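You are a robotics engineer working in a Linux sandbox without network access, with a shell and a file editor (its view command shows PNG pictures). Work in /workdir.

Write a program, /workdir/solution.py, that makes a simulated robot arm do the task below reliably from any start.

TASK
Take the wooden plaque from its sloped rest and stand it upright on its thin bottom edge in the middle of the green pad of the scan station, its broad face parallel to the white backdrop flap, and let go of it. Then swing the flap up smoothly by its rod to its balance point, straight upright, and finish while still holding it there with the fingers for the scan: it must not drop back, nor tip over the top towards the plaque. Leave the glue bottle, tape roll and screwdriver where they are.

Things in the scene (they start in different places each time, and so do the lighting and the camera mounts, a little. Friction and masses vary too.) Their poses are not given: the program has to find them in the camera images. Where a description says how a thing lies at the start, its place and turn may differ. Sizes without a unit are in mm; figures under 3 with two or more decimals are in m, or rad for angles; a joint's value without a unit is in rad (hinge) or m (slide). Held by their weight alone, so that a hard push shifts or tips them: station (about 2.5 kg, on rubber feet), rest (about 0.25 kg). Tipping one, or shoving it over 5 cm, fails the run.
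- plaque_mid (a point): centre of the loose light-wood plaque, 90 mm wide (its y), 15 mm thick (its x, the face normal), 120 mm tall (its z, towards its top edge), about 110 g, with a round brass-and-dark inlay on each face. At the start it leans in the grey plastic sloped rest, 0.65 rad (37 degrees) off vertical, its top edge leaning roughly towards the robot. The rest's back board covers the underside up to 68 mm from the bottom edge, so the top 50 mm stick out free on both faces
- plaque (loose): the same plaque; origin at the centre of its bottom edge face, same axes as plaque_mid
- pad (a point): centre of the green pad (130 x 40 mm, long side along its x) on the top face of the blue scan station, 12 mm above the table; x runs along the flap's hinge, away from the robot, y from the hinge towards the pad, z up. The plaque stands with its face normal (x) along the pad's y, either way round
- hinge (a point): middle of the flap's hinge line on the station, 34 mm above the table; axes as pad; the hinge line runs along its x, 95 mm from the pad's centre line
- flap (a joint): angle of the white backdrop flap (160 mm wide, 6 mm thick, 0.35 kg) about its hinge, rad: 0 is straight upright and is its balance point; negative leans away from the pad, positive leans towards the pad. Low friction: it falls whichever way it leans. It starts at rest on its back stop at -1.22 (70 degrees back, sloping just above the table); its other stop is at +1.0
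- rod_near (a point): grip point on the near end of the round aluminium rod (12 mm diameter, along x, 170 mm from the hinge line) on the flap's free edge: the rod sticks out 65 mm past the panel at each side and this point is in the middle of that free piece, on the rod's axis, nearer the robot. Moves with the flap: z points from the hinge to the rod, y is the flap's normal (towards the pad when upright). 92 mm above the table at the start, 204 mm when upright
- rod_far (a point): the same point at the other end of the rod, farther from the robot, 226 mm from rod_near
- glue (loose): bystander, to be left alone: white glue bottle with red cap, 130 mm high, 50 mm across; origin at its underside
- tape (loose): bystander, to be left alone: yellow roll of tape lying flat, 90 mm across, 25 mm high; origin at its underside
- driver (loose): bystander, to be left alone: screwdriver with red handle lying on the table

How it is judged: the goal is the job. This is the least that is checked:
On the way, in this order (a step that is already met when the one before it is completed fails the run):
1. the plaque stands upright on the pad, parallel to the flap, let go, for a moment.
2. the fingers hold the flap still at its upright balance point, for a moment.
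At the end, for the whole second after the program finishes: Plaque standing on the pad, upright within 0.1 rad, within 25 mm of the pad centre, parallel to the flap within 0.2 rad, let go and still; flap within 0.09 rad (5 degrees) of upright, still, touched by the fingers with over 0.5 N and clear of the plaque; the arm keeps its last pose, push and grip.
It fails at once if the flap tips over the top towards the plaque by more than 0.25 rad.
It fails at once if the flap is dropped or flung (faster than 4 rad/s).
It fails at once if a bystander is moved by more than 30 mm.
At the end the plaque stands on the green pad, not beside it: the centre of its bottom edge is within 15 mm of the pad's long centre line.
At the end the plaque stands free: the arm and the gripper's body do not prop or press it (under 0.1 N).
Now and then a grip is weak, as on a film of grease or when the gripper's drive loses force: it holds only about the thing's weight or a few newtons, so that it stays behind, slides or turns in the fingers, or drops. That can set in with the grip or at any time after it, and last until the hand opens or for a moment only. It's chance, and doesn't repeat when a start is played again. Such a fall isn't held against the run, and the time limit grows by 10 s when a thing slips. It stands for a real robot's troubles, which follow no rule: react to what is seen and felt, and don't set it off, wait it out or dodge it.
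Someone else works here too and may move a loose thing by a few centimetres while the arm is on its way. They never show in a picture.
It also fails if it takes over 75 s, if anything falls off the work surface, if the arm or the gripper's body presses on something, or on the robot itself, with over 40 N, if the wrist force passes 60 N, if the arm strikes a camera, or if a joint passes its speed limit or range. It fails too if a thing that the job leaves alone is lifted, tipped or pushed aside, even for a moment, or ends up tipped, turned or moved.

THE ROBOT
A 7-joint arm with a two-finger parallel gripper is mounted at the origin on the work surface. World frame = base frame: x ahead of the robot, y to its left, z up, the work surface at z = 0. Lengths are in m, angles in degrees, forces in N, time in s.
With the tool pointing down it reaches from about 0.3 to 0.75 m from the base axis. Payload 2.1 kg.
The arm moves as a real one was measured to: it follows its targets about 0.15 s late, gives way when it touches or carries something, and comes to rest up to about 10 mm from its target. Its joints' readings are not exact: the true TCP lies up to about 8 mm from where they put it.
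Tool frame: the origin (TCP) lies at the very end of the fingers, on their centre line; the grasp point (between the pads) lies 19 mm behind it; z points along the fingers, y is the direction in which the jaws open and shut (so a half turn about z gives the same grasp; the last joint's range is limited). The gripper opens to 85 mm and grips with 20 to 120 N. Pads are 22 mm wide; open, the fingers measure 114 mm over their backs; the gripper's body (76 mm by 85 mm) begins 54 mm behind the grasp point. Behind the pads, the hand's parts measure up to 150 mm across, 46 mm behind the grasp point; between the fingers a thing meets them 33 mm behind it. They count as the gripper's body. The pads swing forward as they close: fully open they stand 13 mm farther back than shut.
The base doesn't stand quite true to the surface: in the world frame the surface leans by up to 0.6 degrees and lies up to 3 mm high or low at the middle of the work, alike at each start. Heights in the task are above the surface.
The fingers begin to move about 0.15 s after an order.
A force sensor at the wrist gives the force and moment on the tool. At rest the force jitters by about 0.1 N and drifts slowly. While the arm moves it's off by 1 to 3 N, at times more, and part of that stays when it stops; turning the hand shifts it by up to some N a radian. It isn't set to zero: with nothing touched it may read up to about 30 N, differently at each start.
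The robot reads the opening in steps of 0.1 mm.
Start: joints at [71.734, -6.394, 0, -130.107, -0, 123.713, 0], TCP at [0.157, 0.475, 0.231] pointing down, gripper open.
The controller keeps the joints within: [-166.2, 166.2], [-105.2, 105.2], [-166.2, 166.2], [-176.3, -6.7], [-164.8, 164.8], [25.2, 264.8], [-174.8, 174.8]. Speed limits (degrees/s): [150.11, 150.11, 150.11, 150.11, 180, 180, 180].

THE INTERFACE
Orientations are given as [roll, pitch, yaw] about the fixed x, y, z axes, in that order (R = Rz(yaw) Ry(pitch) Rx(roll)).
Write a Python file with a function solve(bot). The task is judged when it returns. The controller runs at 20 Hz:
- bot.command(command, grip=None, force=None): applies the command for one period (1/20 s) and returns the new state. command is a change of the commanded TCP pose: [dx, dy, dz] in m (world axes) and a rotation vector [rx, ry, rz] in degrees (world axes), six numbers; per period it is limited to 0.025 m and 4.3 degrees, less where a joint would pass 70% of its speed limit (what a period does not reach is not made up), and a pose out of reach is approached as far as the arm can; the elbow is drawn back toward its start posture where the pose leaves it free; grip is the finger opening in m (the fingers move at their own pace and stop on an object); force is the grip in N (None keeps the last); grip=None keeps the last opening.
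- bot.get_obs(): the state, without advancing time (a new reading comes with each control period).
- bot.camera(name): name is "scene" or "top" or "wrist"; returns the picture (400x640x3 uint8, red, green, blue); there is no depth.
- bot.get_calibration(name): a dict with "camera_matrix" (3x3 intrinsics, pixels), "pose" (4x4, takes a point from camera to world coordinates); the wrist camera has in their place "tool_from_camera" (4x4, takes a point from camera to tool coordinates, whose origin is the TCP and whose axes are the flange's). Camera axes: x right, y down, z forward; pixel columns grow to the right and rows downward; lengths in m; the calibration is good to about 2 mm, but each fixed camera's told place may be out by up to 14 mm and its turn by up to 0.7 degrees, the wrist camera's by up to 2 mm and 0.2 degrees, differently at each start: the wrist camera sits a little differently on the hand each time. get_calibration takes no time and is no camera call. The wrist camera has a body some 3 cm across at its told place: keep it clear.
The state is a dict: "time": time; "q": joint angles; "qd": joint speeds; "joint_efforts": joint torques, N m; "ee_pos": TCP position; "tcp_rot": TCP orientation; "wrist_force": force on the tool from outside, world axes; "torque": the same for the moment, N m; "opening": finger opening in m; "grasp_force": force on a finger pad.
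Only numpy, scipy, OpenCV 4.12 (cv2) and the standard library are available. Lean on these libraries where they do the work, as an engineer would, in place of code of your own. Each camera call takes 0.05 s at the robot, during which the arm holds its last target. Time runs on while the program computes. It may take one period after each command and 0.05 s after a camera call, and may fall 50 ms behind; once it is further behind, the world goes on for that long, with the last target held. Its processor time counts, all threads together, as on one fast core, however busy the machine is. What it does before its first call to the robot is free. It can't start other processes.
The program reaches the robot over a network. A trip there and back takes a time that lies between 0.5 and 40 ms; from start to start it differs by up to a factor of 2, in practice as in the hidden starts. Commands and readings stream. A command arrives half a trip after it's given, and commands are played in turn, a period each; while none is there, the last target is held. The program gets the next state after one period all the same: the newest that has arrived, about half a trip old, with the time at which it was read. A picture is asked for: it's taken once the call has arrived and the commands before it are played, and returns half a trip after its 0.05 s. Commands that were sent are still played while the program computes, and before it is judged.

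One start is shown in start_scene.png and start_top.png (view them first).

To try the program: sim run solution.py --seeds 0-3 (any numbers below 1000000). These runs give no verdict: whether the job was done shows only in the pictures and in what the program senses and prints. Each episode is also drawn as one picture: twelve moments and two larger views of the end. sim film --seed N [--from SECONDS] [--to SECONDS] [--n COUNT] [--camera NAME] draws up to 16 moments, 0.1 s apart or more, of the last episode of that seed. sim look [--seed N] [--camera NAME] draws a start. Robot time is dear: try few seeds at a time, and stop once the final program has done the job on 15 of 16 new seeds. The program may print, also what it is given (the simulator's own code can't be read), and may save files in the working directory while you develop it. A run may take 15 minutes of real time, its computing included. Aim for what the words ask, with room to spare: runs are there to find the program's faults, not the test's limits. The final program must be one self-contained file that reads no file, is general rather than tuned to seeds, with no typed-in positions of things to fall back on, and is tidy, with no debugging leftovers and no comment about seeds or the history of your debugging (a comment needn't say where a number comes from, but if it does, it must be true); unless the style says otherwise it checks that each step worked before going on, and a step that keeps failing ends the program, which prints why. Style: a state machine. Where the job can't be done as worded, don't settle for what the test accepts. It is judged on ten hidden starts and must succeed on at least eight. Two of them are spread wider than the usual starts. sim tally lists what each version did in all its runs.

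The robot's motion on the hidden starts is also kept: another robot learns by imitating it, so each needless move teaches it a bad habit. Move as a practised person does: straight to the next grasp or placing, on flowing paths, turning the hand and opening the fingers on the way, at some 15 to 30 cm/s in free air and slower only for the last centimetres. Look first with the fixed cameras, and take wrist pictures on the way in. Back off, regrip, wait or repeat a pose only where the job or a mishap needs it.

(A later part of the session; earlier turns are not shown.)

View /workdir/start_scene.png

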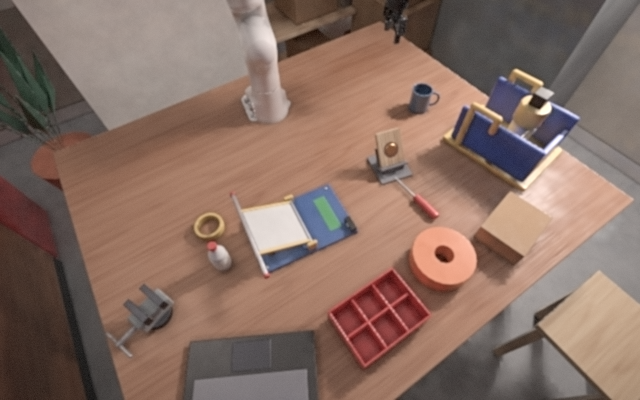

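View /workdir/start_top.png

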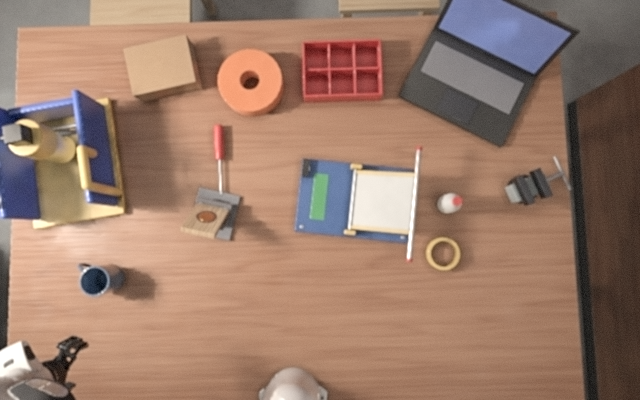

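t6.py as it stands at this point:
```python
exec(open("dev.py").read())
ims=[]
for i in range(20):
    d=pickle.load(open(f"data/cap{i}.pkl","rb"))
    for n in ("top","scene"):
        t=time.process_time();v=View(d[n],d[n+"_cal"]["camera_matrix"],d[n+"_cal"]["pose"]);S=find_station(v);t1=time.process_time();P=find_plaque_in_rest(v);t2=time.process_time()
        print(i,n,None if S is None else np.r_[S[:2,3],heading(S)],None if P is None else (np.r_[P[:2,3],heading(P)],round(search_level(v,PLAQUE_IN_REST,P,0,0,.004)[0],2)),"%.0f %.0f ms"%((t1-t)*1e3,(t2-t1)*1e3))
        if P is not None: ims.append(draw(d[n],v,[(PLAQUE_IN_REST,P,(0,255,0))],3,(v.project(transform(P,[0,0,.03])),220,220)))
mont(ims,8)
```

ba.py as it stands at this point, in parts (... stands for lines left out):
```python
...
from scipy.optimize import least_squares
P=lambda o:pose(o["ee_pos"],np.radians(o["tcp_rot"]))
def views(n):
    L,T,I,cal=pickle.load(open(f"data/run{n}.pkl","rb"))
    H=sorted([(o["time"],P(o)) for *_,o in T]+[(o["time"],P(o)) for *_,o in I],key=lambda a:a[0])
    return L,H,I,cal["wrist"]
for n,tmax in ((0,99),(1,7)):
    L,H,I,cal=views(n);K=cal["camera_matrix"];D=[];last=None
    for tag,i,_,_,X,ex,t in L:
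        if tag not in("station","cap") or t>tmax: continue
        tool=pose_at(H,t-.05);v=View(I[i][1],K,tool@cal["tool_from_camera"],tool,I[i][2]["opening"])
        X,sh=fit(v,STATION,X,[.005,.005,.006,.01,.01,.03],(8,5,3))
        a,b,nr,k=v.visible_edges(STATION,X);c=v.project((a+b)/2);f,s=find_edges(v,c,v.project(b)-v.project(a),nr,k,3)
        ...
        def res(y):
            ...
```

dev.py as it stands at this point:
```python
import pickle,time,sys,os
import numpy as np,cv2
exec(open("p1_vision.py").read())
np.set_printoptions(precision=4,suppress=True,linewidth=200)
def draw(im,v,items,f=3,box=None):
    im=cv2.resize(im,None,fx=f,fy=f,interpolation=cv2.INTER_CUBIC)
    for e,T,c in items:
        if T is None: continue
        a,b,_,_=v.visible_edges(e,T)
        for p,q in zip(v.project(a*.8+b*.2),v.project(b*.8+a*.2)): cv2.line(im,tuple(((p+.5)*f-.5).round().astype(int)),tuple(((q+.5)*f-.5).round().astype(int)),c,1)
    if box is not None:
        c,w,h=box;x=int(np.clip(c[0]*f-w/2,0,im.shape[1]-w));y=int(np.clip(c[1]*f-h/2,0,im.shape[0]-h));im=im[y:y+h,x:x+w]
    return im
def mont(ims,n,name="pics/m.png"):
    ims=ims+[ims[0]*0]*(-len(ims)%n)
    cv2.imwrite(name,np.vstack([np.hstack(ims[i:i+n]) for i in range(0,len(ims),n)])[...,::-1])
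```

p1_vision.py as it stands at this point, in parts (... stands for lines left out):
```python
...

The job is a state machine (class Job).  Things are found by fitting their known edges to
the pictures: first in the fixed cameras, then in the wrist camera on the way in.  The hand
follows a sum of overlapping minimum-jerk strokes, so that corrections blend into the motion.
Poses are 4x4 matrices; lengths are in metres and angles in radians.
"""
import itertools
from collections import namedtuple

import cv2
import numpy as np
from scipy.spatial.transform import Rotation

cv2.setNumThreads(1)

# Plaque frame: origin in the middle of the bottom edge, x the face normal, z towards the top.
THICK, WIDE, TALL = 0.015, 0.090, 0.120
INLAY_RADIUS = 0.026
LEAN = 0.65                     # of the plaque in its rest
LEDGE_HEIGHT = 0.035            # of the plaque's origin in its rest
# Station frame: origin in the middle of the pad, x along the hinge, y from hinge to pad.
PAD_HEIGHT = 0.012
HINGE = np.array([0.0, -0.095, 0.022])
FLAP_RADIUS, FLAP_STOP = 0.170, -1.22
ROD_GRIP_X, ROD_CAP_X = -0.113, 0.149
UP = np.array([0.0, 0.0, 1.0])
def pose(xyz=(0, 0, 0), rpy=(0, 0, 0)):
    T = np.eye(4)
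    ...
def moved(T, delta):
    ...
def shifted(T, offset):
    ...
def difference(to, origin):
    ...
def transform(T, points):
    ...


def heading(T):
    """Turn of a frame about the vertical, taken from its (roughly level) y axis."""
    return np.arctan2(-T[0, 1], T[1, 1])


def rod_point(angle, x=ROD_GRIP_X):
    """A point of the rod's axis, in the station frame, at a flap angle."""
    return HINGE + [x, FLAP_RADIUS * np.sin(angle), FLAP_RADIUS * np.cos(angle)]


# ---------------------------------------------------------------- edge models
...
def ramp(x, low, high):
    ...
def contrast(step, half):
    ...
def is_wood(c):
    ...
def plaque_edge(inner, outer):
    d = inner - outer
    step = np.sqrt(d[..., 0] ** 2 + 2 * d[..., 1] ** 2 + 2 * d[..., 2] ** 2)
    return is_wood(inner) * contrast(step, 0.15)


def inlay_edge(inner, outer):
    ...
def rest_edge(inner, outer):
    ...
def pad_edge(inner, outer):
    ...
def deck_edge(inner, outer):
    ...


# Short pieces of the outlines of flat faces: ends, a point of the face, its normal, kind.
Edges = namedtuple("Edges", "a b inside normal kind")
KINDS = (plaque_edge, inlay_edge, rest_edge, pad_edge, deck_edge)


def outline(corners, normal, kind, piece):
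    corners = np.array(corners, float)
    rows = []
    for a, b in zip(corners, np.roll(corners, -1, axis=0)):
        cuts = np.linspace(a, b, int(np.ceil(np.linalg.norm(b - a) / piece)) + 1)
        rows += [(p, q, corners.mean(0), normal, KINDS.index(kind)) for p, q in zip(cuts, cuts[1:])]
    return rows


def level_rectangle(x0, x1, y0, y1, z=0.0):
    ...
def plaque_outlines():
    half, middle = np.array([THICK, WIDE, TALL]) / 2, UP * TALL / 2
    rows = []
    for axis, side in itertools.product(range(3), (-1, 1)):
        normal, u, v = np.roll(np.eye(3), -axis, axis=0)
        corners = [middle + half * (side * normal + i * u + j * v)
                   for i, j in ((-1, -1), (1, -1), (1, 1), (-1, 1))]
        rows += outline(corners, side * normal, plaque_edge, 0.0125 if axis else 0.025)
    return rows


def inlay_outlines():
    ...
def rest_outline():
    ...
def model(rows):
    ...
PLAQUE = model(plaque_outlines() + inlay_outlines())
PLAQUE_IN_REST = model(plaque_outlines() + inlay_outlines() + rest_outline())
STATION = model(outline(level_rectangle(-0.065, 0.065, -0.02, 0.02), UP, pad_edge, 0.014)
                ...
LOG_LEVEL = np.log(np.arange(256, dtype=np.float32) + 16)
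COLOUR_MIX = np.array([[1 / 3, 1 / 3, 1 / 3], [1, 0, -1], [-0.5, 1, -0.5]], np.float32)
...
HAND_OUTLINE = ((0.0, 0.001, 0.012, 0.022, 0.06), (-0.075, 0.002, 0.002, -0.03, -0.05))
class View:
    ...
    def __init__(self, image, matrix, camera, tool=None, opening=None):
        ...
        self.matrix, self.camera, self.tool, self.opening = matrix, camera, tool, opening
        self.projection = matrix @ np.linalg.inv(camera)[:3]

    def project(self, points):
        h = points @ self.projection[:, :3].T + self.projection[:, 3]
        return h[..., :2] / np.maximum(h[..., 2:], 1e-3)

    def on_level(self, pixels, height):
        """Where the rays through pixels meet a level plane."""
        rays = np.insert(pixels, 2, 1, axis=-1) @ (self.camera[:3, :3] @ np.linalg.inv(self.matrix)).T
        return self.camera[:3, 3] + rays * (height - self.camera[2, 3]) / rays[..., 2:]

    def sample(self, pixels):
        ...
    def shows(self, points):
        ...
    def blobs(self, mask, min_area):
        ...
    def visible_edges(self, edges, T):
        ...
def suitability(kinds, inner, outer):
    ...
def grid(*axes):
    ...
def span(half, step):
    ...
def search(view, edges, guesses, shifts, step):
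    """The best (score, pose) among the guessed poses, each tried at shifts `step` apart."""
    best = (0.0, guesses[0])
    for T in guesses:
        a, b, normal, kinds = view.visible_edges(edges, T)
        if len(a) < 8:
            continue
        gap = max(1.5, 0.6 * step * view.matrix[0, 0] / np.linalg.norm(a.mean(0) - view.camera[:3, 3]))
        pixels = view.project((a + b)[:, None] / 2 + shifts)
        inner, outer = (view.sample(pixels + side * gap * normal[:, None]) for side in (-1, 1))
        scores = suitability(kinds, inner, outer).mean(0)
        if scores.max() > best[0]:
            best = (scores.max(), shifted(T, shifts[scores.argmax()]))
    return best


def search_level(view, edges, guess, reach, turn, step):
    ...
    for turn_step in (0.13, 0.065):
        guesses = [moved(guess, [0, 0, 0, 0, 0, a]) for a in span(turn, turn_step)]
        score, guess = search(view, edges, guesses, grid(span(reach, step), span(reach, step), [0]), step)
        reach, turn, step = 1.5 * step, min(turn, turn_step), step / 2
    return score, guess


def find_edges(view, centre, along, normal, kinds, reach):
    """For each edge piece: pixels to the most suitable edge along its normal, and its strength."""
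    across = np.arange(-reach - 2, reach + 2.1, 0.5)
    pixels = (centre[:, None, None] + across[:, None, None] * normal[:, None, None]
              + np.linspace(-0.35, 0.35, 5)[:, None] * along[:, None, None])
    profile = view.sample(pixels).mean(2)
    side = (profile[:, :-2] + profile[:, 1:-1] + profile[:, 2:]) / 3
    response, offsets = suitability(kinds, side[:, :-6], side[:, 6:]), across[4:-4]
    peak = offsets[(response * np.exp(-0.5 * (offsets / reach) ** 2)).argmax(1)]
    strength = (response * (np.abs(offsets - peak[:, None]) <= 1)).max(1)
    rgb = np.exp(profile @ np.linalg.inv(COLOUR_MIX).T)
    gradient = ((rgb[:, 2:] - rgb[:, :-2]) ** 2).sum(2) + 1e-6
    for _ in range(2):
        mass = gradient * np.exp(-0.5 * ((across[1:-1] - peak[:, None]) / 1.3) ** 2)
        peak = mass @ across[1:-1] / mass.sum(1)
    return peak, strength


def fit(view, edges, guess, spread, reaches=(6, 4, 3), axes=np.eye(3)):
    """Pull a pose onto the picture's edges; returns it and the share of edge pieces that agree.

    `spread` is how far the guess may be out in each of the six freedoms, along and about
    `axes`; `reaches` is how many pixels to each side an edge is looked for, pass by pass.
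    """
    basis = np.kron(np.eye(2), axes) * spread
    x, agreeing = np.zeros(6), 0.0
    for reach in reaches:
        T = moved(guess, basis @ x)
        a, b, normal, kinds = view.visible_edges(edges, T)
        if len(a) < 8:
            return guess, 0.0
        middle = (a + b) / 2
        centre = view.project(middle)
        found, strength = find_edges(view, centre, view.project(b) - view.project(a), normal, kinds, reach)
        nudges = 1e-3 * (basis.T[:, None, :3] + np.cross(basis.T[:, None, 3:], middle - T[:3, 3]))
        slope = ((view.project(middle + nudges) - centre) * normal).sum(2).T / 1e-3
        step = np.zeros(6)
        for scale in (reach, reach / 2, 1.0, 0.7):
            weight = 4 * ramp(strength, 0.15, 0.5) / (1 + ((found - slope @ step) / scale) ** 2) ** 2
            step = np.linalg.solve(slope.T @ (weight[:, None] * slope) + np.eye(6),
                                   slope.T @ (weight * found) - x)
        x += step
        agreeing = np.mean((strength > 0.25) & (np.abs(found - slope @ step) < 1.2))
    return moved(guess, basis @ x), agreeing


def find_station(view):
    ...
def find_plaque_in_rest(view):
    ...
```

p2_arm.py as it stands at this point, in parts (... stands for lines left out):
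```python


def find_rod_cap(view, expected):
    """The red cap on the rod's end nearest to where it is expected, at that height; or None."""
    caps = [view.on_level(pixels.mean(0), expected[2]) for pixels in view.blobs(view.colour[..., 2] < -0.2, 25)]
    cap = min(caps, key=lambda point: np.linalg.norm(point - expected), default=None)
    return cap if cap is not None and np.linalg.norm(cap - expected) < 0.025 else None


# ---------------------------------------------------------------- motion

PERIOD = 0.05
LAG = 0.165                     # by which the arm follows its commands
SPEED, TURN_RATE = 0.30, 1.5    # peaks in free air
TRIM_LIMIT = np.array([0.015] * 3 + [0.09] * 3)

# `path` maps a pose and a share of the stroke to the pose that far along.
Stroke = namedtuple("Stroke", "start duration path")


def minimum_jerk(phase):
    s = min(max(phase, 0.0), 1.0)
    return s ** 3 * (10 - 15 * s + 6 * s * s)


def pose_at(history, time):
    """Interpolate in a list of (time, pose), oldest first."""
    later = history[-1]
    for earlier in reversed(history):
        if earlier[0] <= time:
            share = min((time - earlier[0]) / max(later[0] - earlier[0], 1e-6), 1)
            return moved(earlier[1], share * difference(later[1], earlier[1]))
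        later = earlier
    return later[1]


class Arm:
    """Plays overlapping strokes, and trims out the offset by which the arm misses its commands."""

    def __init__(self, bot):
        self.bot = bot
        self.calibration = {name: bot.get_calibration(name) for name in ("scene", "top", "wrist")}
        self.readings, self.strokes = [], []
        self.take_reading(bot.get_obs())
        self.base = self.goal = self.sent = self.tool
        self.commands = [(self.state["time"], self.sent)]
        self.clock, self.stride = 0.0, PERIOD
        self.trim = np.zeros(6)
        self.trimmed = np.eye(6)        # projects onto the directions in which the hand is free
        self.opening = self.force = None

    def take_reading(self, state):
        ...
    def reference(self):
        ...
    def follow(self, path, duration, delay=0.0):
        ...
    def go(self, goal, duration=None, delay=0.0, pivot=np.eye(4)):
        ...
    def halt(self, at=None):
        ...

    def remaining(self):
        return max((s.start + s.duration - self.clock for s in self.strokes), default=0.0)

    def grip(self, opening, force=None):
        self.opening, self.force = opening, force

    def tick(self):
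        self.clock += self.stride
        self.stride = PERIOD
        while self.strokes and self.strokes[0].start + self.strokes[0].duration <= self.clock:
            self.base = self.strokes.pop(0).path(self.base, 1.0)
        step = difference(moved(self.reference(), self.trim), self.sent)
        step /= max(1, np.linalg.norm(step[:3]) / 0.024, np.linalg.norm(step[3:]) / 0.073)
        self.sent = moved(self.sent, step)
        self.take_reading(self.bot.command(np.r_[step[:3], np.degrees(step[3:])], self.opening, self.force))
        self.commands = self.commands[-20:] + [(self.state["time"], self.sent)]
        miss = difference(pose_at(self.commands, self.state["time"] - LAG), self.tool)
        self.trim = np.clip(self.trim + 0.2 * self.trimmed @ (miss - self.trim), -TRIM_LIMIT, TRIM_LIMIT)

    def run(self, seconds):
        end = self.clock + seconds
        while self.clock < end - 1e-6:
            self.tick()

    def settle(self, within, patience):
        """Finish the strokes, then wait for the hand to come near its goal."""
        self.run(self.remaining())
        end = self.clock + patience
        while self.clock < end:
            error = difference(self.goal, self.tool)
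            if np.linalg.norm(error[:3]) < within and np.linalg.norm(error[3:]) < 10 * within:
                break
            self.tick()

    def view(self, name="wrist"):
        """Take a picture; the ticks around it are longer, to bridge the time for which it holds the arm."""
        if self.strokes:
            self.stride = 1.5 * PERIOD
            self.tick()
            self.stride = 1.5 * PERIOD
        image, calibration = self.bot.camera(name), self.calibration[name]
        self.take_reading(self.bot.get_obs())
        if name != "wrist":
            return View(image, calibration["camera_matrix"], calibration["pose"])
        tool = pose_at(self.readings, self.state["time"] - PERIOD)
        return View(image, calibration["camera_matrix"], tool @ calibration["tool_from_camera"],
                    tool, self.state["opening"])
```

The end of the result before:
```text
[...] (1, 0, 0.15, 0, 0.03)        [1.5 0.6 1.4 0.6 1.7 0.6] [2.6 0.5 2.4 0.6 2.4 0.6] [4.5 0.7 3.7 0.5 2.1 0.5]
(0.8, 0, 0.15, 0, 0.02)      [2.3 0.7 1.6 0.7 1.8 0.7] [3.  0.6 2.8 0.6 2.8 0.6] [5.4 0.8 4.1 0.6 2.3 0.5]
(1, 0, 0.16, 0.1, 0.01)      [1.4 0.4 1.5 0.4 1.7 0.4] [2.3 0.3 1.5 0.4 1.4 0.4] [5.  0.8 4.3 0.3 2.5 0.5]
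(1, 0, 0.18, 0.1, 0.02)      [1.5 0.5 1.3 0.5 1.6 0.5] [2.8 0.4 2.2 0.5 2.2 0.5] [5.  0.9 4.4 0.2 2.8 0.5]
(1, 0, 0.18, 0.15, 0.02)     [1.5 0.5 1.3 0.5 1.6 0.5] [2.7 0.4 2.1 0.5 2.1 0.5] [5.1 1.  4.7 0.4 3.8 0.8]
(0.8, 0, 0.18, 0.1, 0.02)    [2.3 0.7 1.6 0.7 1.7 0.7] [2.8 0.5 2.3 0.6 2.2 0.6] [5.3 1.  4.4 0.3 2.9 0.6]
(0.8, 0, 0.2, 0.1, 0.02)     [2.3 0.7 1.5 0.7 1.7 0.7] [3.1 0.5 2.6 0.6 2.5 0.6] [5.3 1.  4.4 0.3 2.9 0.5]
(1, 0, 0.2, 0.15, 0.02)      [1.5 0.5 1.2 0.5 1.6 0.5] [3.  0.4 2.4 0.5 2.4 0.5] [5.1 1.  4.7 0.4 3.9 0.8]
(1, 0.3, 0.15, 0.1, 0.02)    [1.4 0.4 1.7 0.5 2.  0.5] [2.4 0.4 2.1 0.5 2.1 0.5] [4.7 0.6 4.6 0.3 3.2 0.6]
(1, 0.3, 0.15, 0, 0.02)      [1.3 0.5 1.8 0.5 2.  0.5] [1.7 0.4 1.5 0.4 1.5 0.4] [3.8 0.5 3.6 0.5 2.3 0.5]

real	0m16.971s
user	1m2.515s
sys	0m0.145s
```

```bash
cd /workdir; cat > t8.py <<'E'
exec(open("dev.py").read())
ims=[]
for n,i in((1,2),(1,3),(0,2),(0,8)):
    L,T,I,cal=pickle.load(open(f"data/run{n}.pkl","rb"))
    im=I[i][1][110:310,270:380];c=cv2.blur(cv2.transform(cv2.LUT(im,LOG_LEVEL),COLOUR_MIX),(3,3))
    g=lambda a:np.repeat(np.clip(a,0,255).astype(np.uint8)[...,None],3,2)
    ims+=[cv2.resize(x,None,fx=2.5,fy=2.5,interpolation=cv2.INTER_CUBIC) for x in(im,g(c[...,1]*350),g(c[...,2]*1500+128))]
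mont(ims,6)
E
python3 t8.py
```

View /workdir/pics/m.png

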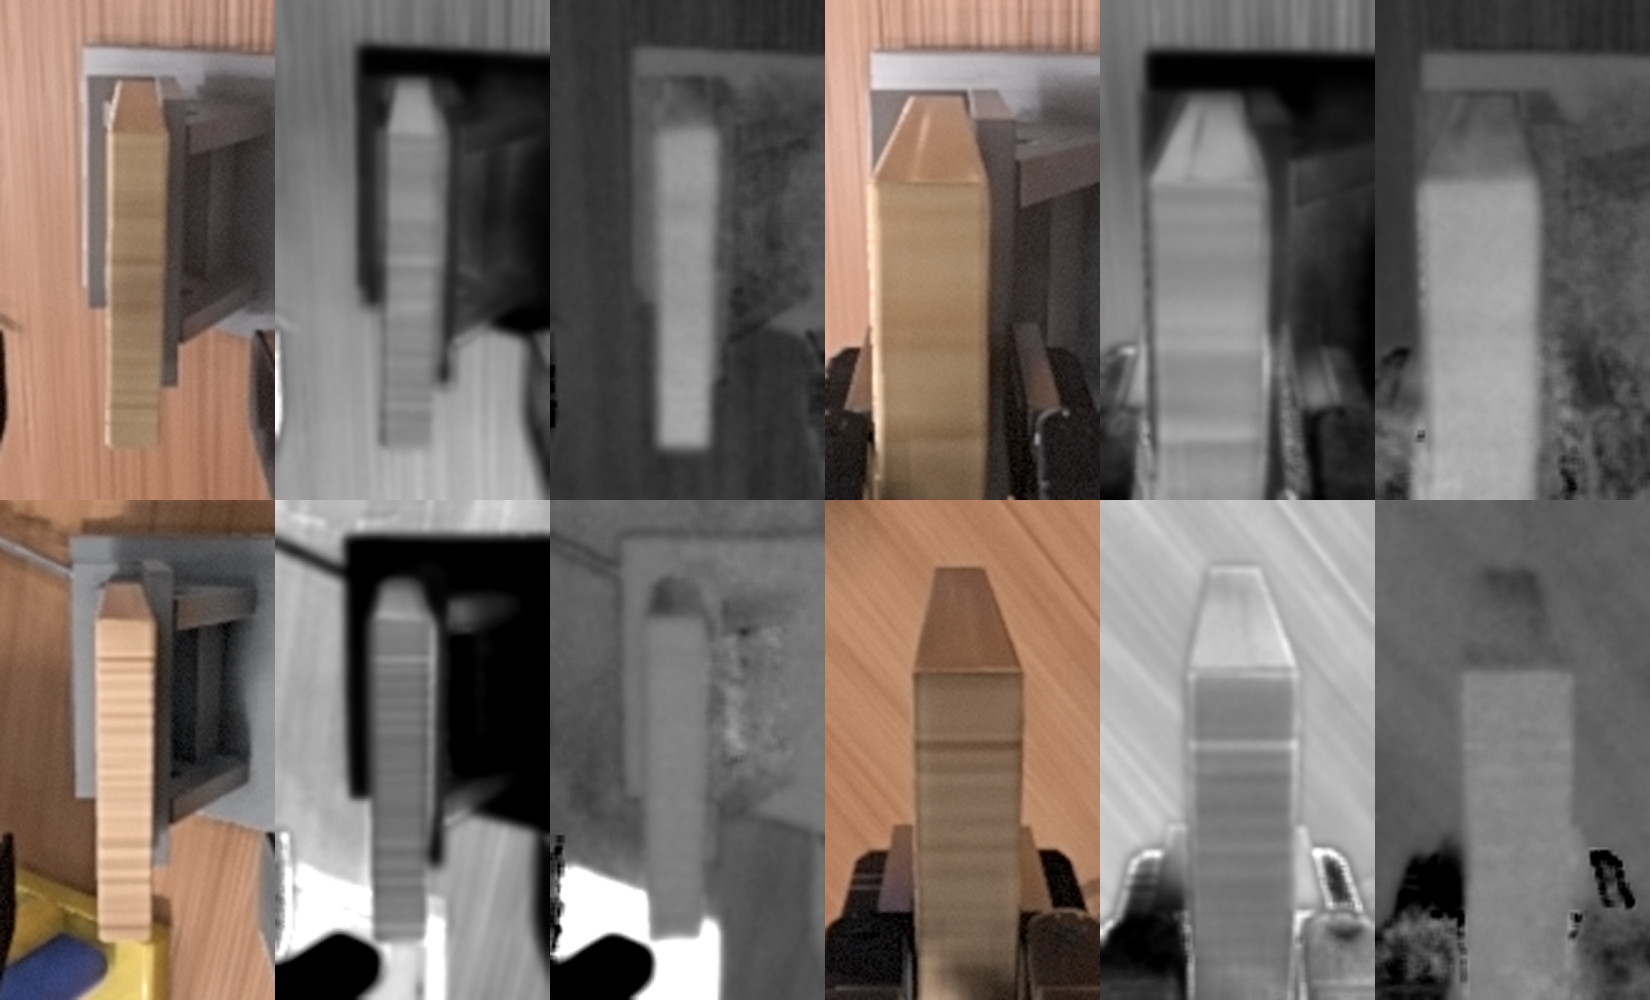

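```bash
cd /workdir; python3 - <<'E'
s=open("p1_vision.py").read()
s=s.replace("np.sqrt(d[..., 0] ** 2 + 2 * d[..., 1] ** 2 + 2 * d[..., 2] ** 2)","np.sqrt(0.5 * d[..., 0] ** 2 + 2 * d[..., 1] ** 2 + 30 * d[..., 2] ** 2)")
s=s.replace("LEDGE_HEIGHT = 0.035 ","LEDGE_HEIGHT = 0.032 ")
s+='''

def find_rod_cap(view, expected):
    """The red cap on the rod's end nearest to where it is expected, at that height; or None."""
    caps = [view.on_level(pixels.mean(0), expected[2]) for pixels in view.blobs(view.colour[..., 2] < -0.2, 25)]
    cap = min(caps, key=lambda point: np.linalg.norm(point - expected), default=None)
    return cap if cap is not None and np.linalg.norm(cap - expected) < 0.025 else None


def track_station(view, guess, reach):
    """The station's level pose within `reach` of a guess, from the wrist camera; or None."""
    _, guess = search_level(view, STATION, guess, reach, 0, 0.006)
    T, share = fit(view, STATION, guess, [0.005, 0.005, 0.006, 0.015, 0.015, 0.03], (10, 6, 4, 3))
    LOG("station", view, STATION, T, share)
    return pose(T[:3, 3], (0, 0, heading(T))) if share > 0.4 else None


def track_plaque(view, guess, edges, reach):
    """The pose of the free plaque within `reach` of a guess, from the wrist camera; or None."""
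    sc, guess = search_level(view, edges, guess, reach, 0.13, 0.008)
    slides = grid(span(0.003, 0.003), span(reach / 2, 0.003), span(0.015, 0.003))
    sc2, guess = search(view, PLAQUE, [guess], slides @ guess[:3, :3].T, 0.003)
    T, share = fit(view, PLAQUE, guess, [0.005, 0.005, 0.006, 0.012, 0.012, 0.05])
    LOG("plaque", view, PLAQUE, T, sc, sc2, share)
    return T if share > 0.55 else None


def track_held_plaque(view, held):
    """The plaque's pose in the tool frame, where it can slide and turn between the pads; or None."""
    guess, axes = view.tool @ held, view.tool[:3, :3]
    spread = [0.004, 0.001, 0.004, 0.005, 0.03, 0.01]
    pads = view.tool @ pose((0, 0, -0.019))
    turns = [moved(pads, np.r_[0, 0, 0, a * axes[:, 1]]) @ np.linalg.inv(pads) @ guess for a in span(0.3, 0.06)]
    slides = grid(span(0.012, 0.003), [0], np.arange(-0.015, 0.04, 0.003))
    still, _ = search(view, PLAQUE, [guess], np.zeros((1, 3)), 0.003)
    score, best = search(view, PLAQUE, turns, slides @ axes.T, 0.003)
    T, share = fit(view, PLAQUE, best if score > still + 0.04 else guess, spread, axes=axes)
    LOG("held", view, PLAQUE, T, still, score, share, difference(np.linalg.inv(view.tool) @ T, np.linalg.inv(PLAQUE_GRASP)))
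    return np.linalg.inv(view.tool) @ T if share > 0.5 else None
'''
open("p1_vision.py","w").write(s)
s=open("p2_arm.py").read()
s=s[s.index("\n\n# ------"):]
s=s.replace("LAG = 0.165  ","LAG = 0.18   ")
s=s.replace('''
# `path` maps''','''BRIDGE = 1.6 * PERIOD           # stride of the ticks before and after a picture
KNOCK = 20.0                    # N at the wrist that no step of the job needs

# The arm's links as (a, d, alpha), and a spring-and-friction model fitted to its logged motion.
LINKS = ((0, 0.333, 0), (0, 0, -np.pi / 2), (0, 0.316, np.pi / 2), (0.0825, 0, np.pi / 2),
         (-0.0825, 0.384, -np.pi / 2), (0, 0, np.pi / 2), (0.088, 0.107, np.pi / 2))
LINK_POSES = [pose((a, 0, 0), (alpha, 0, 0)) @ pose((0, 0, d)) for a, d, alpha in LINKS]
JOINT_STIFFNESS = np.diag([40, 30, 50, 25, 35, 25, 10])
FLANGE_STIFFNESS = np.diag([750, 750, 750, 15, 15, 15])
JOINT_FRICTION = np.array([1.0, 1.3, 0.65, 0.7, 1.0, 0.85, 0.4])
JOINT_STEP = 0.62 * PERIOD * np.radians([150] * 4 + [180] * 3)

# `path` maps''')
s=s.replace('''class Arm:
    """Plays overlapping strokes, and trims out the offset by which the arm misses its commands."""
''','''def jacobians(degrees, tcp):
    """The arm's Jacobians at the TCP and at the flange."""
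    frames, T = [], np.eye(4)
    for link, angle in zip(LINK_POSES, np.radians(degrees)):
        T = T @ link @ moved(np.eye(4), [0, 0, 0, 0, 0, angle])
        frames.append(T)
    axes, origins = np.array(frames)[:, :3, 2], np.array(frames)[:, :3, 3]
    return [np.vstack([np.cross(axes, point - origins).T, axes.T]) for point in (tcp, origins[-1])]


class Knock(Exception):
    """The hand has run into something."""


class Arm:
    """Plays overlapping strokes, leading against joint friction and trimming out what error is left."""
''')
a=s.index("    def tick(self)");b=s.index("    def run(self")
s=s[:a]+'''    def tick(self):
        before = self.reference()
        stride, self.stride = self.stride, PERIOD
        self.clock += stride
        while self.strokes and self.strokes[0].start + self.strokes[0].duration <= self.clock:
            self.base = self.strokes.pop(0).path(self.base, 1.0)
        reference = self.reference()

        at_tcp, at_flange = jacobians(self.state["q"], self.tool[:3, 3])
        to_joints = np.linalg.pinv(at_tcp)
        friction = JOINT_FRICTION * np.tanh(to_joints @ difference(reference, before) / stride / 0.02)
        lead = at_tcp @ np.linalg.solve(JOINT_STIFFNESS + at_flange.T @ FLANGE_STIFFNESS @ at_flange, friction)
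        step = difference(moved(reference, self.trim + lead), self.sent)
        step /= max(1, np.linalg.norm(step[:3]) / 0.024, np.linalg.norm(step[3:]) / 0.073,
                    *np.abs(to_joints @ step) / JOINT_STEP)
        self.sent = moved(self.sent, step)
        self.take_reading(self.bot.command(np.r_[step[:3], np.degrees(step[3:])], self.opening, self.force))

        now = self.state["time"]
        self.references = self.references[-20:] + [(now, reference)]
        slow = ramp(np.linalg.norm(difference(reference, pose_at(self.references, now - 0.35))[:3]), 0.03, 0.01)
        miss = difference(pose_at(self.references, now - LAG), self.tool)
        self.trim = np.clip(self.trim + 0.12 * slow * self.trimmed * miss, -TRIM_LIMIT, TRIM_LIMIT)
        if self.guarded and np.linalg.norm(self.load()) > KNOCK:
            raise Knock

    def load(self):
        return self.state["wrist_force"] - self.force_zero

'''+s[b:]
s=s.replace('self.commands = [(self.state["time"], self.sent)]','self.references = [(self.state["time"], self.tool)]\n        self.force_zero, self.guarded = self.state["wrist_force"], True')
s=s.replace("self.trimmed = np.eye(6)        # projects onto the directions in which the hand is free","self.trimmed = 1.0              # 0 for the freedoms in which the hand is not free to move")
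s=s.replace("1.5 * PERIOD","BRIDGE")
open("p2_arm.py","w").write(s)
E
cat > p3_job.py <<'E'


# ---------------------------------------------------------------- the job

GRASP_DEPTH = 0.039             # of the fingertips below the plaque's top edge
PLAQUE_GRASP = pose((0, 0, TALL - GRASP_DEPTH), (np.pi, 0, np.pi / 2))
STANDOFF = pose((0, 0, -GRASP_DEPTH - 0.055))
ROD_DEPTH = 0.024               # of the fingertips below the rod's axis
PLAQUE_OPENING, ROD_OPENING = 0.05, 0.042
PLAQUE_FORCE, ROD_FORCE, FULL_FORCE = 60, 25, 120
TRIES = 4


class GiveUp(Exception):
    """A step keeps failing."""


def top_edge(plaque):
    return transform(plaque, TALL * UP)


def slip(now, before):
    """How far the plaque's top or bottom edge has moved between two of its poses."""
    ends = np.outer([0, TALL], UP)
    return np.linalg.norm(transform(now, ends) - transform(before, ends), axis=1).max()


class Job:
    """Each state is a method that does one step, checks it, and returns the next state."""

    def __init__(self, bot):
        self.arm = Arm(bot)
        self.failures = Counter()
        self.station = self.plaque = None       # poses in the world
        self.held = None                        # the plaque's pose in the tool frame
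        self.in_rest = True

    def run(self):
        state = self.survey
        while state is not None:
            print(f"{self.arm.state['time']:5.1f} s  {state.__name__}", np.round(difference(self.arm.tool, self.arm.goal) * 1000, 1), np.round(self.arm.trim * 1000, 1))
            try:
                state = state()
            except Knock:
                self.arm.guarded = False
                self.arm.halt(self.arm.tool)
                self.arm.run(0.3)
                raise GiveUp(f"the hand ran into something in {state.__name__}")

    def retry(self, reason, state):
        self.failures[reason] += 1
        if self.failures[reason] >= TRIES:
            raise GiveUp(f"{reason} ({TRIES} times)")
        print(f"         {reason}")
        return state

    # ---- states

    def survey(self):
        for name in ("top", "scene"):
            if self.station is None or self.plaque is None:
                view = self.arm.view(name)
                if self.station is None:
                    self.station = find_station(view)
                if self.plaque is None:
                    self.plaque = find_plaque_in_rest(view)
        if self.station is None or self.plaque is None:
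            return self.retry("the fixed cameras do not show both station and plaque", self.survey)
        return self.reach_plaque

    def reach_plaque(self):
        arm = self.arm
        arm.grip(PLAQUE_OPENING)
        arm.trimmed = 1.0
        arm.run(arm.go(self.plaque @ PLAQUE_GRASP @ STANDOFF) - 0.85)
        seen = self.sight_plaque()
        arm.go(self.plaque @ PLAQUE_GRASP @ STANDOFF, max(arm.remaining(), 0.5))
        if not seen:
            arm.run(arm.remaining())
            if not self.sight_plaque():
                return self.retry("the wrist camera does not show the plaque", self.find_plaque)
            arm.go(self.plaque @ PLAQUE_GRASP @ STANDOFF)
        arm.run(arm.remaining() - 0.55)
        arm.go(self.plaque @ PLAQUE_GRASP, 1.3)
        for pause in (0.25, 0.2):
            arm.run(pause)
            before = self.plaque
            if not self.sight_plaque() or np.linalg.norm(top_edge(self.plaque) - top_edge(before)) > 0.015:
                arm.halt()
                return self.retry("the plaque is not where it was", self.reach_plaque)
            arm.go(self.plaque @ PLAQUE_GRASP, arm.remaining())
        arm.settle(0.003, 0.6)
        return self.grip_plaque

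    def grip_plaque(self):
        arm = self.arm
        arm.trimmed = 0.0
        width = self.close_fingers(PLAQUE_FORCE)
        self.held = track_held_plaque(arm.view(), np.linalg.inv(PLAQUE_GRASP))
        if self.held is None or abs(width - THICK) > 0.003:
            self.open_fingers(PLAQUE_OPENING)
            return self.retry("the fingers did not close on the plaque alone", self.reach_plaque)
        return self.carry

    def carry(self):
        arm, gripped, origin = self.arm, self.held, self.arm.tool @ self.held
        arm.trimmed = 1.0
        arm.go(shifted(arm.goal, (0.065 if self.in_rest else 0.04) * UP), 0.8)
        cruise = (arm.goal @ self.held)[2, 3] - self.station[2, 3]
        crossing = 0.35 + arm.go(self.over_pad(cruise), delay=0.35, pivot=self.held)
        arm.go(self.over_pad(0.010), 1.2, delay=max(crossing - 0.75, 0.8))
        pad_seen = False
        while arm.remaining() > 0.55:
            arm.run(min(0.3, arm.remaining() - 0.6))
            view = arm.view()
            held = track_held_plaque(view, self.held)
            if held is None or arm.state["opening"] < THICK / 2:
                arm.halt()
                return self.retry("the plaque has left the fingers", self.find_plaque)
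            if slip(held, self.held) > 0.006:
                print("slip", slip(held, gripped))
                arm.grip(0.0, FULL_FORCE)
                self.held = held
            if arm.remaining() < 1.5:
                station = track_station(view, self.station, 0.012 if pad_seen else 0.042)
                if station is not None:
                    self.station, pad_seen = station, True
            arm.go(self.over_pad(0.010), arm.remaining())
        return self.set_down

    def set_down(self):
        arm = self.arm
        arm.run(arm.remaining() - 0.4)
        arm.go(self.over_pad(-0.012), 1.4)
        arm.trimmed = np.array([1, 1, 0, 1, 1, 1])
        forces, touched = [], False
        while arm.remaining() > 0 and not touched:
            arm.tick()
            forces.append(arm.load()[2])
            gap = (arm.tool @ self.held)[2, 3] - self.station[2, 3]
            touched = forces[-1] - np.median(forces[-10:]) > (2.5 if gap < 0.008 else 7.0)
        print("contact", touched, (np.linalg.inv(self.station) @ arm.tool @ self.held)[:3, 3], np.round(forces, 1))
        arm.trimmed = 0.0
        arm.halt(shifted(arm.reference(), UP * (arm.tool[2, 3] - arm.reference()[2, 3] - arm.trim[2])))
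        return self.release

    def release(self):
        arm = self.arm
        self.plaque, self.in_rest = arm.tool @ self.held, False
        self.open_fingers(ROD_OPENING)
        arm.trimmed = 1.0
        arm.go(shifted(arm.goal, 0.065 * UP), 0.7)
        return self.reach_rod

    def reach_rod(self):
        arm = self.arm
        above = max(arm.goal[2, 3] - self.rod_grasp(FLAP_STOP)[2, 3], 0.06)
        crossing = 0.3 + arm.go(shifted(self.rod_grasp(FLAP_STOP), above * UP), delay=0.3)
        arm.go(self.rod_grasp(FLAP_STOP), 1.2, delay=crossing - 0.65)
        arm.run(0.55)
        self.sight_plaque(0.016)
        print("placed", (np.linalg.inv(self.station) @ self.plaque)[:3, 3], heading(self.plaque) - heading(self.station) + np.pi / 2)
        arm.run(arm.remaining() - 0.85)
        expected = transform(self.station, rod_point(FLAP_STOP, -ROD_CAP_X))
        view = arm.view()
        cap = find_rod_cap(view, expected)
        if cap is None:
            arm.halt()
            return self.retry("the wrist camera does not show the rod", self.reach_rod)
        LOG("cap", view, STATION, self.station, cap - expected)
        self.station = shifted(self.station, cap - expected)
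        arm.go(self.rod_grasp(FLAP_STOP), 0.5)
        arm.settle(0.003, 0.6)
        return self.grip_rod

    def grip_rod(self):
        self.arm.trimmed = 0.0
        if not 0.008 < self.close_fingers(ROD_FORCE) < 0.015:
            self.open_fingers(ROD_OPENING)
            return self.retry("the fingers did not close on the rod", self.reach_rod)
        return self.swing

    def swing(self):
        arm, axes = self.arm, self.station[:3, :3]
        arm.follow(lambda T, share: shifted(T, axes @ (rod_point(FLAP_STOP * (1 - share)) - rod_point(FLAP_STOP))), 2.2)
        while arm.remaining() > 0:
            arm.tick()
            if arm.state["opening"] < 0.006:
                arm.halt()
                self.open_fingers(ROD_OPENING)
                return self.retry("the rod has left the fingers", self.reach_rod)
        return self.hold

    def hold(self):
        arm = self.arm
        arm.run(0.25)
        view = arm.view()
        for S in (self.station, track_station(view, self.station, 0.012)):
            rod = transform(np.linalg.inv(S) @ arm.tool, [0, 0, -ROD_DEPTH]) - HINGE
            print("angle", np.arcsin(rod[1] / FLAP_RADIUS), rod)
        track_plaque(view, self.plaque, PLAQUE, 0.04)
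        return None

    def find_plaque(self):
        self.arm.run(0.5)
        raise GiveUp("lost")

    # ---- helpers

    def sight_plaque(self, reach=0.056):
        plaque = track_plaque(self.arm.view(), self.plaque, PLAQUE_IN_REST if self.in_rest else PLAQUE, reach)
        if plaque is not None:
            self.plaque = plaque
        return plaque is not None

    def over_pad(self, height):
        """The tool pose that holds the plaque upright, `height` above the middle of the pad."""
        return self.station @ pose(height * UP, (0, 0, -np.pi / 2)) @ np.linalg.inv(self.held)

    def rod_grasp(self, angle):
        return self.station @ pose(rod_point(angle) - ROD_DEPTH * UP, (np.pi, 0, 0))

    def close_fingers(self, force):
        """Close until the fingers stop; returns their opening."""
        arm = self.arm
        arm.grip(0.0, force)
        for _ in range(30):
            before = arm.state["opening"]
            arm.tick()
            if before < 0.03 and before - arm.state["opening"] < 0.0005:
                break
        return arm.state["opening"]

    def open_fingers(self, opening):
        """Open, and wait only until the fingers are clear of what they held."""
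        arm = self.arm
        arm.grip(opening)
        for _ in range(30):
            arm.tick()
            if arm.state["opening"] > 0.026:
                return
        raise GiveUp("the fingers do not open")


def solve(bot):
    try:
        Job(bot).run()
    except GiveUp as reason:
        print(f"Stopped: {reason}.")
E
sed -i 's/from collections import namedtuple/from collections import Counter, namedtuple/' p1_vision.py
cat > t9.py <<'E'
exec(open("ba.py").read().split("for n,tmax")[0])
PLAQUE_GRASP = pose((0, 0, TALL - .043), (np.pi, 0, np.pi / 2))
def LOG(tag,v,e,T,*a): print(" ",tag,T[:3,3],*[np.round(x,4) for x in a],"%.0f ms"%((time.process_time()-t0)*1e3))
for n in (0,1):
    L,H,I,cal=views(n);K=cal["camera_matrix"];held=np.linalg.inv(PLAQUE_GRASP)
    for tag,i,_,_,X,ex,t in L:
        if t>7.3: continue
        tool=pose_at(H,t-.05);t0=time.process_time();v=View(I[i][1],K,tool@cal["tool_from_camera"],tool,I[i][2]["opening"])
        if tag=="plaque":
            for d in ([.02,.02,0],[-.02,.01,.005],[0,-.03,-.005]): t0=time.process_time();track_plaque(v,shifted(X,d),PLAQUE_IN_REST,.056)
        if tag=="held": held=track_held_plaque(v,held)
        if tag=="station": track_station(v,shifted(X,[.02,-.02,-.008]),.042)
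E
python3 t9.py
```

```text
  plaque [0.5451 0.3498 0.0393] 0.506 0.5664 0.6667 31 ms
  plaque [0.5449 0.3497 0.0394] 0.5212 0.5507 0.6667 24 ms
  plaque [0.545  0.3498 0.0394] 0.4761 0.5586 0.6667 30 ms
  plaque [0.5414 0.3569 0.0381] 0.6203 0.7798 1.0 23 ms
  plaque [0.5414 0.3569 0.0382] 0.6504 0.7892 1.0 21 ms
  plaque [0.5412 0.3564 0.0384] 0.5714 0.787 1.0 19 ms
  held [0.5375 0.369  0.043 ] 0.537 0.7174 0.4571 [ 0.0069  0.0011 -0.0079 -0.0198  0.0254 -0.0179] 24 ms
Traceback (most recent call last):
  File "/workdir/t9.py", line 11, in <module>
    if tag=="held": held=track_held_plaque(v,held)
                         ~~~~~~~~~~~~~~~~~^^^^^^^^
  File "<string>", line 376, in track_held_plaque
ValueError: matmul: Input operand 1 does not have enough dimensions (has 0, gufunc core with signature (n?,k),(k,m?)->(n?,m?) requires 1)
```

```bash
cd /workdir; python3 - <<'E'
s=open("p1_vision.py").read()
s=s.replace("def outline(corners, normal, kind, piece):","def outline(corners, normal, kind, piece, least=1):")
s=s.replace("int(np.ceil(np.linalg.norm(b - a) / piece)) + 1)","max(least, int(np.ceil(np.linalg.norm(b - a) / piece))) + 1)")
s=s.replace("plaque_edge, 0.0125 if axis else 0.025)","plaque_edge, 0.015 if axis else 0.025, least=3)")
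a=s.index("def track_held_plaque")
s=s[:a]+'''def track_held_plaque(view, held):
    """The plaque's pose in the tool frame, where it can slide and turn between the pads; or None."""
    axes, pads = view.tool[:3, :3], view.tool @ pose((0, 0, -0.019))

    def refine(guess):
        T, share = fit(view, PLAQUE, guess, [0.004, 0.0015, 0.004, 0.005, 0.02, 0.01], axes=axes)
        return search(view, PLAQUE, [T], np.zeros((1, 3)), 0.0015)[0], share, T

    score, share, T = refine(view.tool @ held)
    centred = shifted(view.tool @ held, axes[:, 1] * (transform(np.linalg.inv(pads), top_edge(T))[1] - top_edge(held)[1]))
    turns = [moved(pads, np.r_[0, 0, 0, a * axes[:, 1]]) @ np.linalg.inv(pads) @ centred for a in span(0.3, 0.05)]
    slides = grid(span(0.012, 0.002), [0], np.arange(-0.015, 0.04, 0.003)) @ axes.T
    slipped = refine(search(view, PLAQUE, turns, slides, 0.002)[1])
    LOG("held", view, PLAQUE, T, score, share, difference(np.linalg.inv(view.tool) @ T, np.linalg.inv(PLAQUE_GRASP)), slipped[0], slip(slipped[2], T))
    if slipped[0] > score + 0.04:
        score, share, T = slipped
    return np.linalg.inv(view.tool) @ T if share > 0.5 else None
'''
j=open("p3_job.py").read()
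a=j.index("def top_edge");b=j.index("class Job")
s=s.replace("def rod_point",j[a:b]+"def rod_point")
open("p3_job.py","w").write(j[:a]+j[b:])
open("p1_vision.py","w").write(s)
E
sed -i 's/if tag=="held": held=track_held_plaque(v,held)/if tag=="held":\n            held=track_held_plaque(v,held)\n            for d in ([.008,0,0,0,0,0],[0,0,-.02,0,0,0],[.015,0,-.01,0,.15,0]):\n                h=track_held_plaque(v,moved(held,d));print("        ->",None if h is None else round(slip(h,held)*1e3,1))/' t9.py; python3 t9.py | awk '/->/{printf "%s",$0; k++; if(k%3==0){print ""; skip=0}; next} /held/{if(skip)next; skip=1} {print}'
```

```text
  plaque [0.5447 0.3497 0.0399] 0.4961 0.5532 0.6538 28 ms
  plaque [0.5446 0.3497 0.0399] 0.5049 0.5244 0.6538 23 ms
  plaque [0.5446 0.3498 0.0399] 0.4675 0.5462 0.6538 25 ms
  plaque [0.5416 0.3564 0.038 ] 0.5978 0.7813 1.0 19 ms
  plaque [0.5418 0.3569 0.0378] 0.6459 0.7789 1.0 19 ms
  plaque [0.5416 0.3565 0.038 ] 0.5404 0.7787 1.0 18 ms
  held [0.5416 0.3562 0.0372] 0.6281 0.8438 [-0.0067 -0.0007 -0.0028 -0.0013 -0.0213  0.0034] 0.6548 0.0327 29 ms
        -> 7.3        -> 3.2        -> 18.2
  held [0.541  0.3556 0.0392] 0.6359 0.8438 [-0.0071 -0.0007 -0.0031 -0.0012 -0.0238  0.0049] 0.6256 0.0011 27 ms
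        -> 7.3        -> 30.6        -> 17.6
  held [0.548  0.3559 0.0847] 0.5526 0.875 [-0.0095 -0.001   0.0004  0.0026 -0.0429 -0.0043] 0.6393 0.0212 27 ms
        -> 11.0        -> 37.3        -> 19.9
  held [0.5395 0.3377 0.1102] 0.6495 0.7 [ 0.0105 -0.001  -0.0052 -0.0009  0.1216 -0.0121] 0.6372 0.0061 24 ms
        -> 12.0        -> 15.2        -> 19.0
  held [0.5563 0.2776 0.11  ] 0.683 0.8 [ 0.0097 -0.0012 -0.0077 -0.0011  0.1195 -0.0112] 0.6101 0.0156 24 ms
        -> 22.0        -> 7.0        -> 18.1
  held [0.5682 0.1991 0.1129] 0.6765 0.9091 [ 0.0096 -0.0012 -0.008  -0.0012  0.1196 -0.0105] 0.6786 0.0181 24 ms
        -> 35.2        -> 18.9        -> 18.2
  held [0.5778 0.1185 0.1168] 0.6651 1.0 [ 0.0096 -0.001  -0.0071 -0.0013  0.1208  0.0011] 0.683 0.0129 25 ms
        -> 6.3        -> 6.3        -> 18.4
  station [ 0.5853 -0.0115  0.0234] 0.8462 12 ms
  held [0.5904 0.0416 0.1117] 0.6432 0.8182 [ 0.0099 -0.001  -0.0053 -0.0015  0.1209  0.005 ] 0.7279 0.0158 25 ms
        -> 8.1        -> 12.8        -> 3.6
  station [ 0.5866 -0.0148  0.0222] 0.6719 15 ms
  held [ 0.5832 -0.0066  0.0798] 0.6365 0.8182 [-0.0083 -0.0014  0.0011 -0.001  -0.031  -0.0074] 0.622 0.0013 27 ms
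        -> 8.2        -> 3.6        -> 17.3
  station [ 0.5862 -0.0158  0.0198] 0.5862 13 ms
  held [ 0.5774 -0.0074  0.045 ] 0.6797 0.9091 [-0.0096 -0.001   0.0034  0.0001 -0.0452  0.002 ] 0.6765 0.0004 29 ms
        -> 8.8        -> 0.1        -> 17.9
  station [ 0.5865 -0.0157  0.0199] 0.617 12 ms
  plaque [0.482  0.2155 0.0393] 0.4143 0.5464 0.7949 26 ms
  plaque [0.4817 0.2154 0.0392] 0.4623 0.5535 0.7949 21 ms
  plaque [0.5018 0.2142 0.0171] 0.3853 0.583 0.7021 22 ms
  plaque [0.4826 0.2141 0.0392] 0.4926 0.6475 0.925 21 ms
  plaque [0.4827 0.2142 0.0391] 0.5133 0.635 0.925 22 ms
  plaque [0.4991 0.216  0.0181] 0.4614 0.6473 1.0 21 ms
  held [0.4894 0.2138 0.0273] 0.2614 0.4242 [-0.003   0.0002  0.0002 -0.001  -0.0042  0.0033] 0.4658 0.0392 28 ms
        -> 24.8        -> 43.5        -> 18.6
  held [0.512  0.2294 0.0064] 0.4771 0.7692 [ 0.0137  0.0022  0.031  -0.0011  0.0711  0.0022] 0.5097 0.0076 29 ms
        -> 2.7        -> 40.6        -> 17.8
  held [0.5172 0.2298 0.057 ] 0.4185 0.625 [ 0.014   0.0011  0.0259 -0.0071  0.0779  0.0056] 0.4513 0.0128 31 ms
        -> 34.6        -> 43.5        -> 15.5
  held [0.5091 0.1859 0.084 ] 0.465 0.6364 [ 0.0148  0.0017  0.0253 -0.0087  0.0964  0.0011] 0.4798 0.0245 21 ms
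        -> 7.5        -> 33.8        -> 51.9
  held [0.5063 0.1156 0.0776] 0.5125 0.7 [ 0.0165  0.0019  0.0261 -0.0093  0.1018  0.0054] 0.5362 0.0099 28 ms
        -> 9.2        -> 40.3        -> 18.4
  station [ 0.5136 -0.0277  0.0231] 0.8367 10 ms
  held [0.5003 0.0471 0.0829] 0.546 0.7 [ 0.0163  0.0026  0.0249 -0.0089  0.1025  0.0104] 0.5204 0.0174 25 ms
        -> 7.2        -> 42.6        -> 17.9
  station [ 0.5145 -0.0342  0.0206] 0.6721 13 ms
  held [ 0.5098 -0.0134  0.0451] 0.4841 0.7 [ 0.0162  0.003   0.0273 -0.0076  0.0982  0.012 ] 0.4844 0.0014 26 ms
        -> 6.7        -> 42.3        -> 28.8
  station [ 0.5145 -0.0348  0.0176] 0.46 12 ms
  held [ 0.5226 -0.0141  0.0363] 0.4456 0.5 [ 0.0157  0.001   0.0252 -0.0106  0.0998  0.0082] 0.4625 0.002 28 ms
Traceback (most recent call last):
  File "/workdir/t9.py", line 14, in <module>
    h=track_held_plaque(v,moved(held,d));print("        ->",None if h is None else round(slip(h,held)*1e3,1))
                          ~~~~~^^^^^^^^
  File "<string>", line 41, in moved
AttributeError: 'NoneType' object has no attribute 'copy'
```

```bash
cd /workdir; python3 - <<'E'
s=open("p1_vision.py").read()
a=s.index("def track_held_plaque")
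s=s[:a]+'''def track_held_plaque(view, held):
    """The plaque's pose in the tool frame, where it can slide and turn between the pads; or None."""
    T, share = fit(view, PLAQUE, view.tool @ held, [0.003, 0.0015, 0.012, 0.005, 0.08, 0.015],
                   (10, 6, 4, 3), anchor=view.tool @ pose((0, 0, -0.019)))
    LOG("held", view, PLAQUE, T, share, (np.linalg.inv(view.tool) @ T @ pose(TALL * UP))[:3, 3], difference(np.linalg.inv(view.tool) @ T, np.linalg.inv(PLAQUE_GRASP))[3:])
    return np.linalg.inv(view.tool) @ T if share > 0.5 else None
'''
s=s.replace("span(reach / 2, 0.003), span(0.015, 0.003))","span(reach / 2, 0.003), [0])")
s=s.replace("T, share = fit(view, PLAQUE, guess, [0.005, 0.005, 0.006, 0.012, 0.012, 0.05])","T, share = fit(view, PLAQUE, guess, [0.005, 0.005, 0.006, 0.012, 0.012, 0.05], (9, 6, 4, 3))")
s=s.replace("axes=np.eye(3)):","anchor=None):").replace('''along and about
    `axes`; `reaches` is how many pixels to each side an edge is looked for, pass by pass.''','''along and about the
    axes of `anchor`; `reaches` is how many pixels to each side an edge is looked for, pass by pass.''')
s=s.replace('''    basis = np.kron(np.eye(2), axes) * spread
''','''    anchor = pose(guess[:3, 3]) if anchor is None else anchor
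    from_anchor = np.linalg.inv(anchor) @ guess
    basis = np.kron(np.eye(2), anchor[:3, :3]) * spread
    window = int(np.clip(0.006 * view.scale(guess[:3, 3]), 3, 9))
''')
s=s.replace('''        T = moved(guess, basis @ x)
        a, b, normal, kinds = view.visible_edges(edges, T)''','''        frame = moved(anchor, basis @ x)
        a, b, normal, kinds = view.visible_edges(edges, frame @ from_anchor)''').replace("middle - T[:3, 3]))\n","middle - frame[:3, 3]))\n").replace("return moved(guess, basis @ x), agreeing","return moved(anchor, basis @ x) @ from_anchor, agreeing")
s=s.replace('''found, strength = find_edges(view, centre, view.project(b) - view.project(a), normal, kinds, reach)''','''along = view.project(b) - view.project(a)
        found, strength = find_edges(view, centre, along, normal, kinds, reach, window)''')
s=s.replace('''normal, kinds, reach):
    """For each edge piece: pixels to the most suitable edge along its normal, and its strength."""
    across = np.arange(-reach - 2, reach + 2.1, 0.5)''','''normal, kinds, reach, window):
    """For each edge piece: pixels to the most suitable edge along its normal, and its strength.

    The colour on either side is averaged over `window` half-pixels, which fades thin wood grain.
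    """
    across = np.arange(-2 * reach - window - 1, 2 * reach + window + 2) / 2''')
s=s.replace('''    side = (profile[:, :-2] + profile[:, 1:-1] + profile[:, 2:]) / 3
    response, offsets = suitability(kinds, side[:, :-6], side[:, 6:]), across[4:-4]''','''    side = sliding_window_view(profile, window, axis=1).mean(-1)
    response = suitability(kinds, side[:, :-window - 3], side[:, window + 3:])
    offsets = across[window + 1:-window - 1]''')
s=s.replace("import numpy as np\n","import numpy as np\nfrom numpy.lib.stride_tricks import sliding_window_view\n")
s=s.replace("    def on_level(",'''    def scale(self, point):
        """Pixels per metre at a point."""
        return self.matrix[0, 0] / np.linalg.norm(point - self.camera[:3, 3])

    def on_level(''').replace("0.6 * step * view.matrix[0, 0] / np.linalg.norm(a.mean(0) - view.camera[:3, 3])","0.6 * step * view.scale(a.mean(0))")
open("p1_vision.py","w").write(s)
E
sed -i 's/(\[.008,0,0,0,0,0\],\[0,0,-.02,0,0,0\],\[.015,0,-.01,0,.15,0\])/([0,0,.008,0,0,0],[0,0,-.02,0,0,0],[.015,0,-.01,0,.15,0])/; s/if t>7.3/if t>(7.3,3)[n]/' t9.py;python3 t9.py | awk '/->/{printf "%s",$0; k++; if(k%3==0){print ""; skip=0}; next} /held/{if(skip)next; skip=1} {print}'; python3 t6.py | grep -c None
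```

```text
  plaque [0.545  0.3494 0.0396] 0.4961 0.5518 0.6538 31 ms
  plaque [0.5449 0.3491 0.0399] 0.5049 0.5008 0.6731 23 ms
  plaque [0.5451 0.3493 0.0395] 0.4675 0.4852 0.6731 25 ms
  plaque [0.5416 0.3564 0.038 ] 0.5978 0.7813 1.0 20 ms
  plaque [0.5414 0.3559 0.0382] 0.6459 0.7598 1.0 21 ms
  plaque [0.5418 0.3571 0.0378] 0.5404 0.742 1.0 18 ms
  held [0.5438 0.3535 0.0355] 0.9062 [-0.0039 -0.0008 -0.0433] [-0.0045 -0.049   0.0048] 13 ms
        -> 0.4        -> 14.4        -> 3.7
  held [0.5434 0.3534 0.0376] 0.9062 [-0.004  -0.0009 -0.0437] [-0.0074 -0.0492  0.0058] 9 ms
        -> 0.1        -> 15.9        -> 4.2
  held [0.5487 0.3557 0.0843] 0.875 [-0.0042 -0.0006 -0.0418] [ 0.0006 -0.0472 -0.0029] 9 ms
        -> 0.3        -> 0.6        -> 0.7
  held [0.5425 0.3174 0.1067] 0.8485 [-0.0048 -0.0009 -0.0451] [-0.001  -0.0433 -0.0046] 10 ms
        -> 0.0        -> 1.3        -> 0.3
  held [0.5555 0.2589 0.1006] 0.9688 [-0.0043 -0.001  -0.0426] [ 0.0004 -0.0443 -0.0009] 9 ms
        -> 0.1        -> 16.7        -> 2.8
  held [0.5601 0.1834 0.1013] 1.0 [-0.0042 -0.001  -0.0419] [ 0.     -0.0445  0.0002] 9 ms
        -> 0.2        -> 0.4        -> 3.4
  held [0.5655 0.1079 0.0984] 0.8824 [-0.0031 -0.0006 -0.0343] [-0.0016 -0.0514  0.0056] 10 ms
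        -> 0.5        -> 0.2        -> 13.3
  station [ 0.5855 -0.0116  0.0231] 0.8462 14 ms
  held [0.5729 0.0396 0.0953] 0.8485 [-0.0031 -0.0008 -0.0338] [ 0.0007 -0.0531 -0.0055] 10 ms
        -> 0.4        -> 0.7        -> 11.5
  station [ 0.5867 -0.0149  0.022 ] 0.6719 15 ms
  held [ 0.5819 -0.0067  0.0751] 0.8788 [-0.0038 -0.0009 -0.0371] [-0.0001 -0.0484  0.0053] 9 ms
        -> 1.0        -> 1.1        -> 17.5
  station [ 0.5861 -0.0159  0.0193] 0.6034 13 ms
  held [ 0.5772 -0.0076  0.0435] 0.9091 [-0.0039 -0.0008 -0.038 ] [-0.001  -0.0475  0.0083] 9 ms
        -> 1.1        -> 0.7        -> 18.3
  station [ 0.5865 -0.0158  0.0196] 0.617 14 ms
  plaque [0.482  0.2153 0.039 ] 0.4143 0.5444 0.8056 28 ms
  plaque [0.4817 0.2154 0.0392] 0.4623 0.5529 0.7692 25 ms
  plaque [0.4825 0.2156 0.0389] 0.3853 0.5732 0.7692 25 ms
  plaque [0.4826 0.2141 0.0393] 0.4926 0.6136 0.9 20 ms
  plaque [0.4824 0.2141 0.0395] 0.5133 0.635 0.9 22 ms
  plaque [0.4935 0.2154 0.0255] 0.4614 0.6147 0.925 22 ms
1
```

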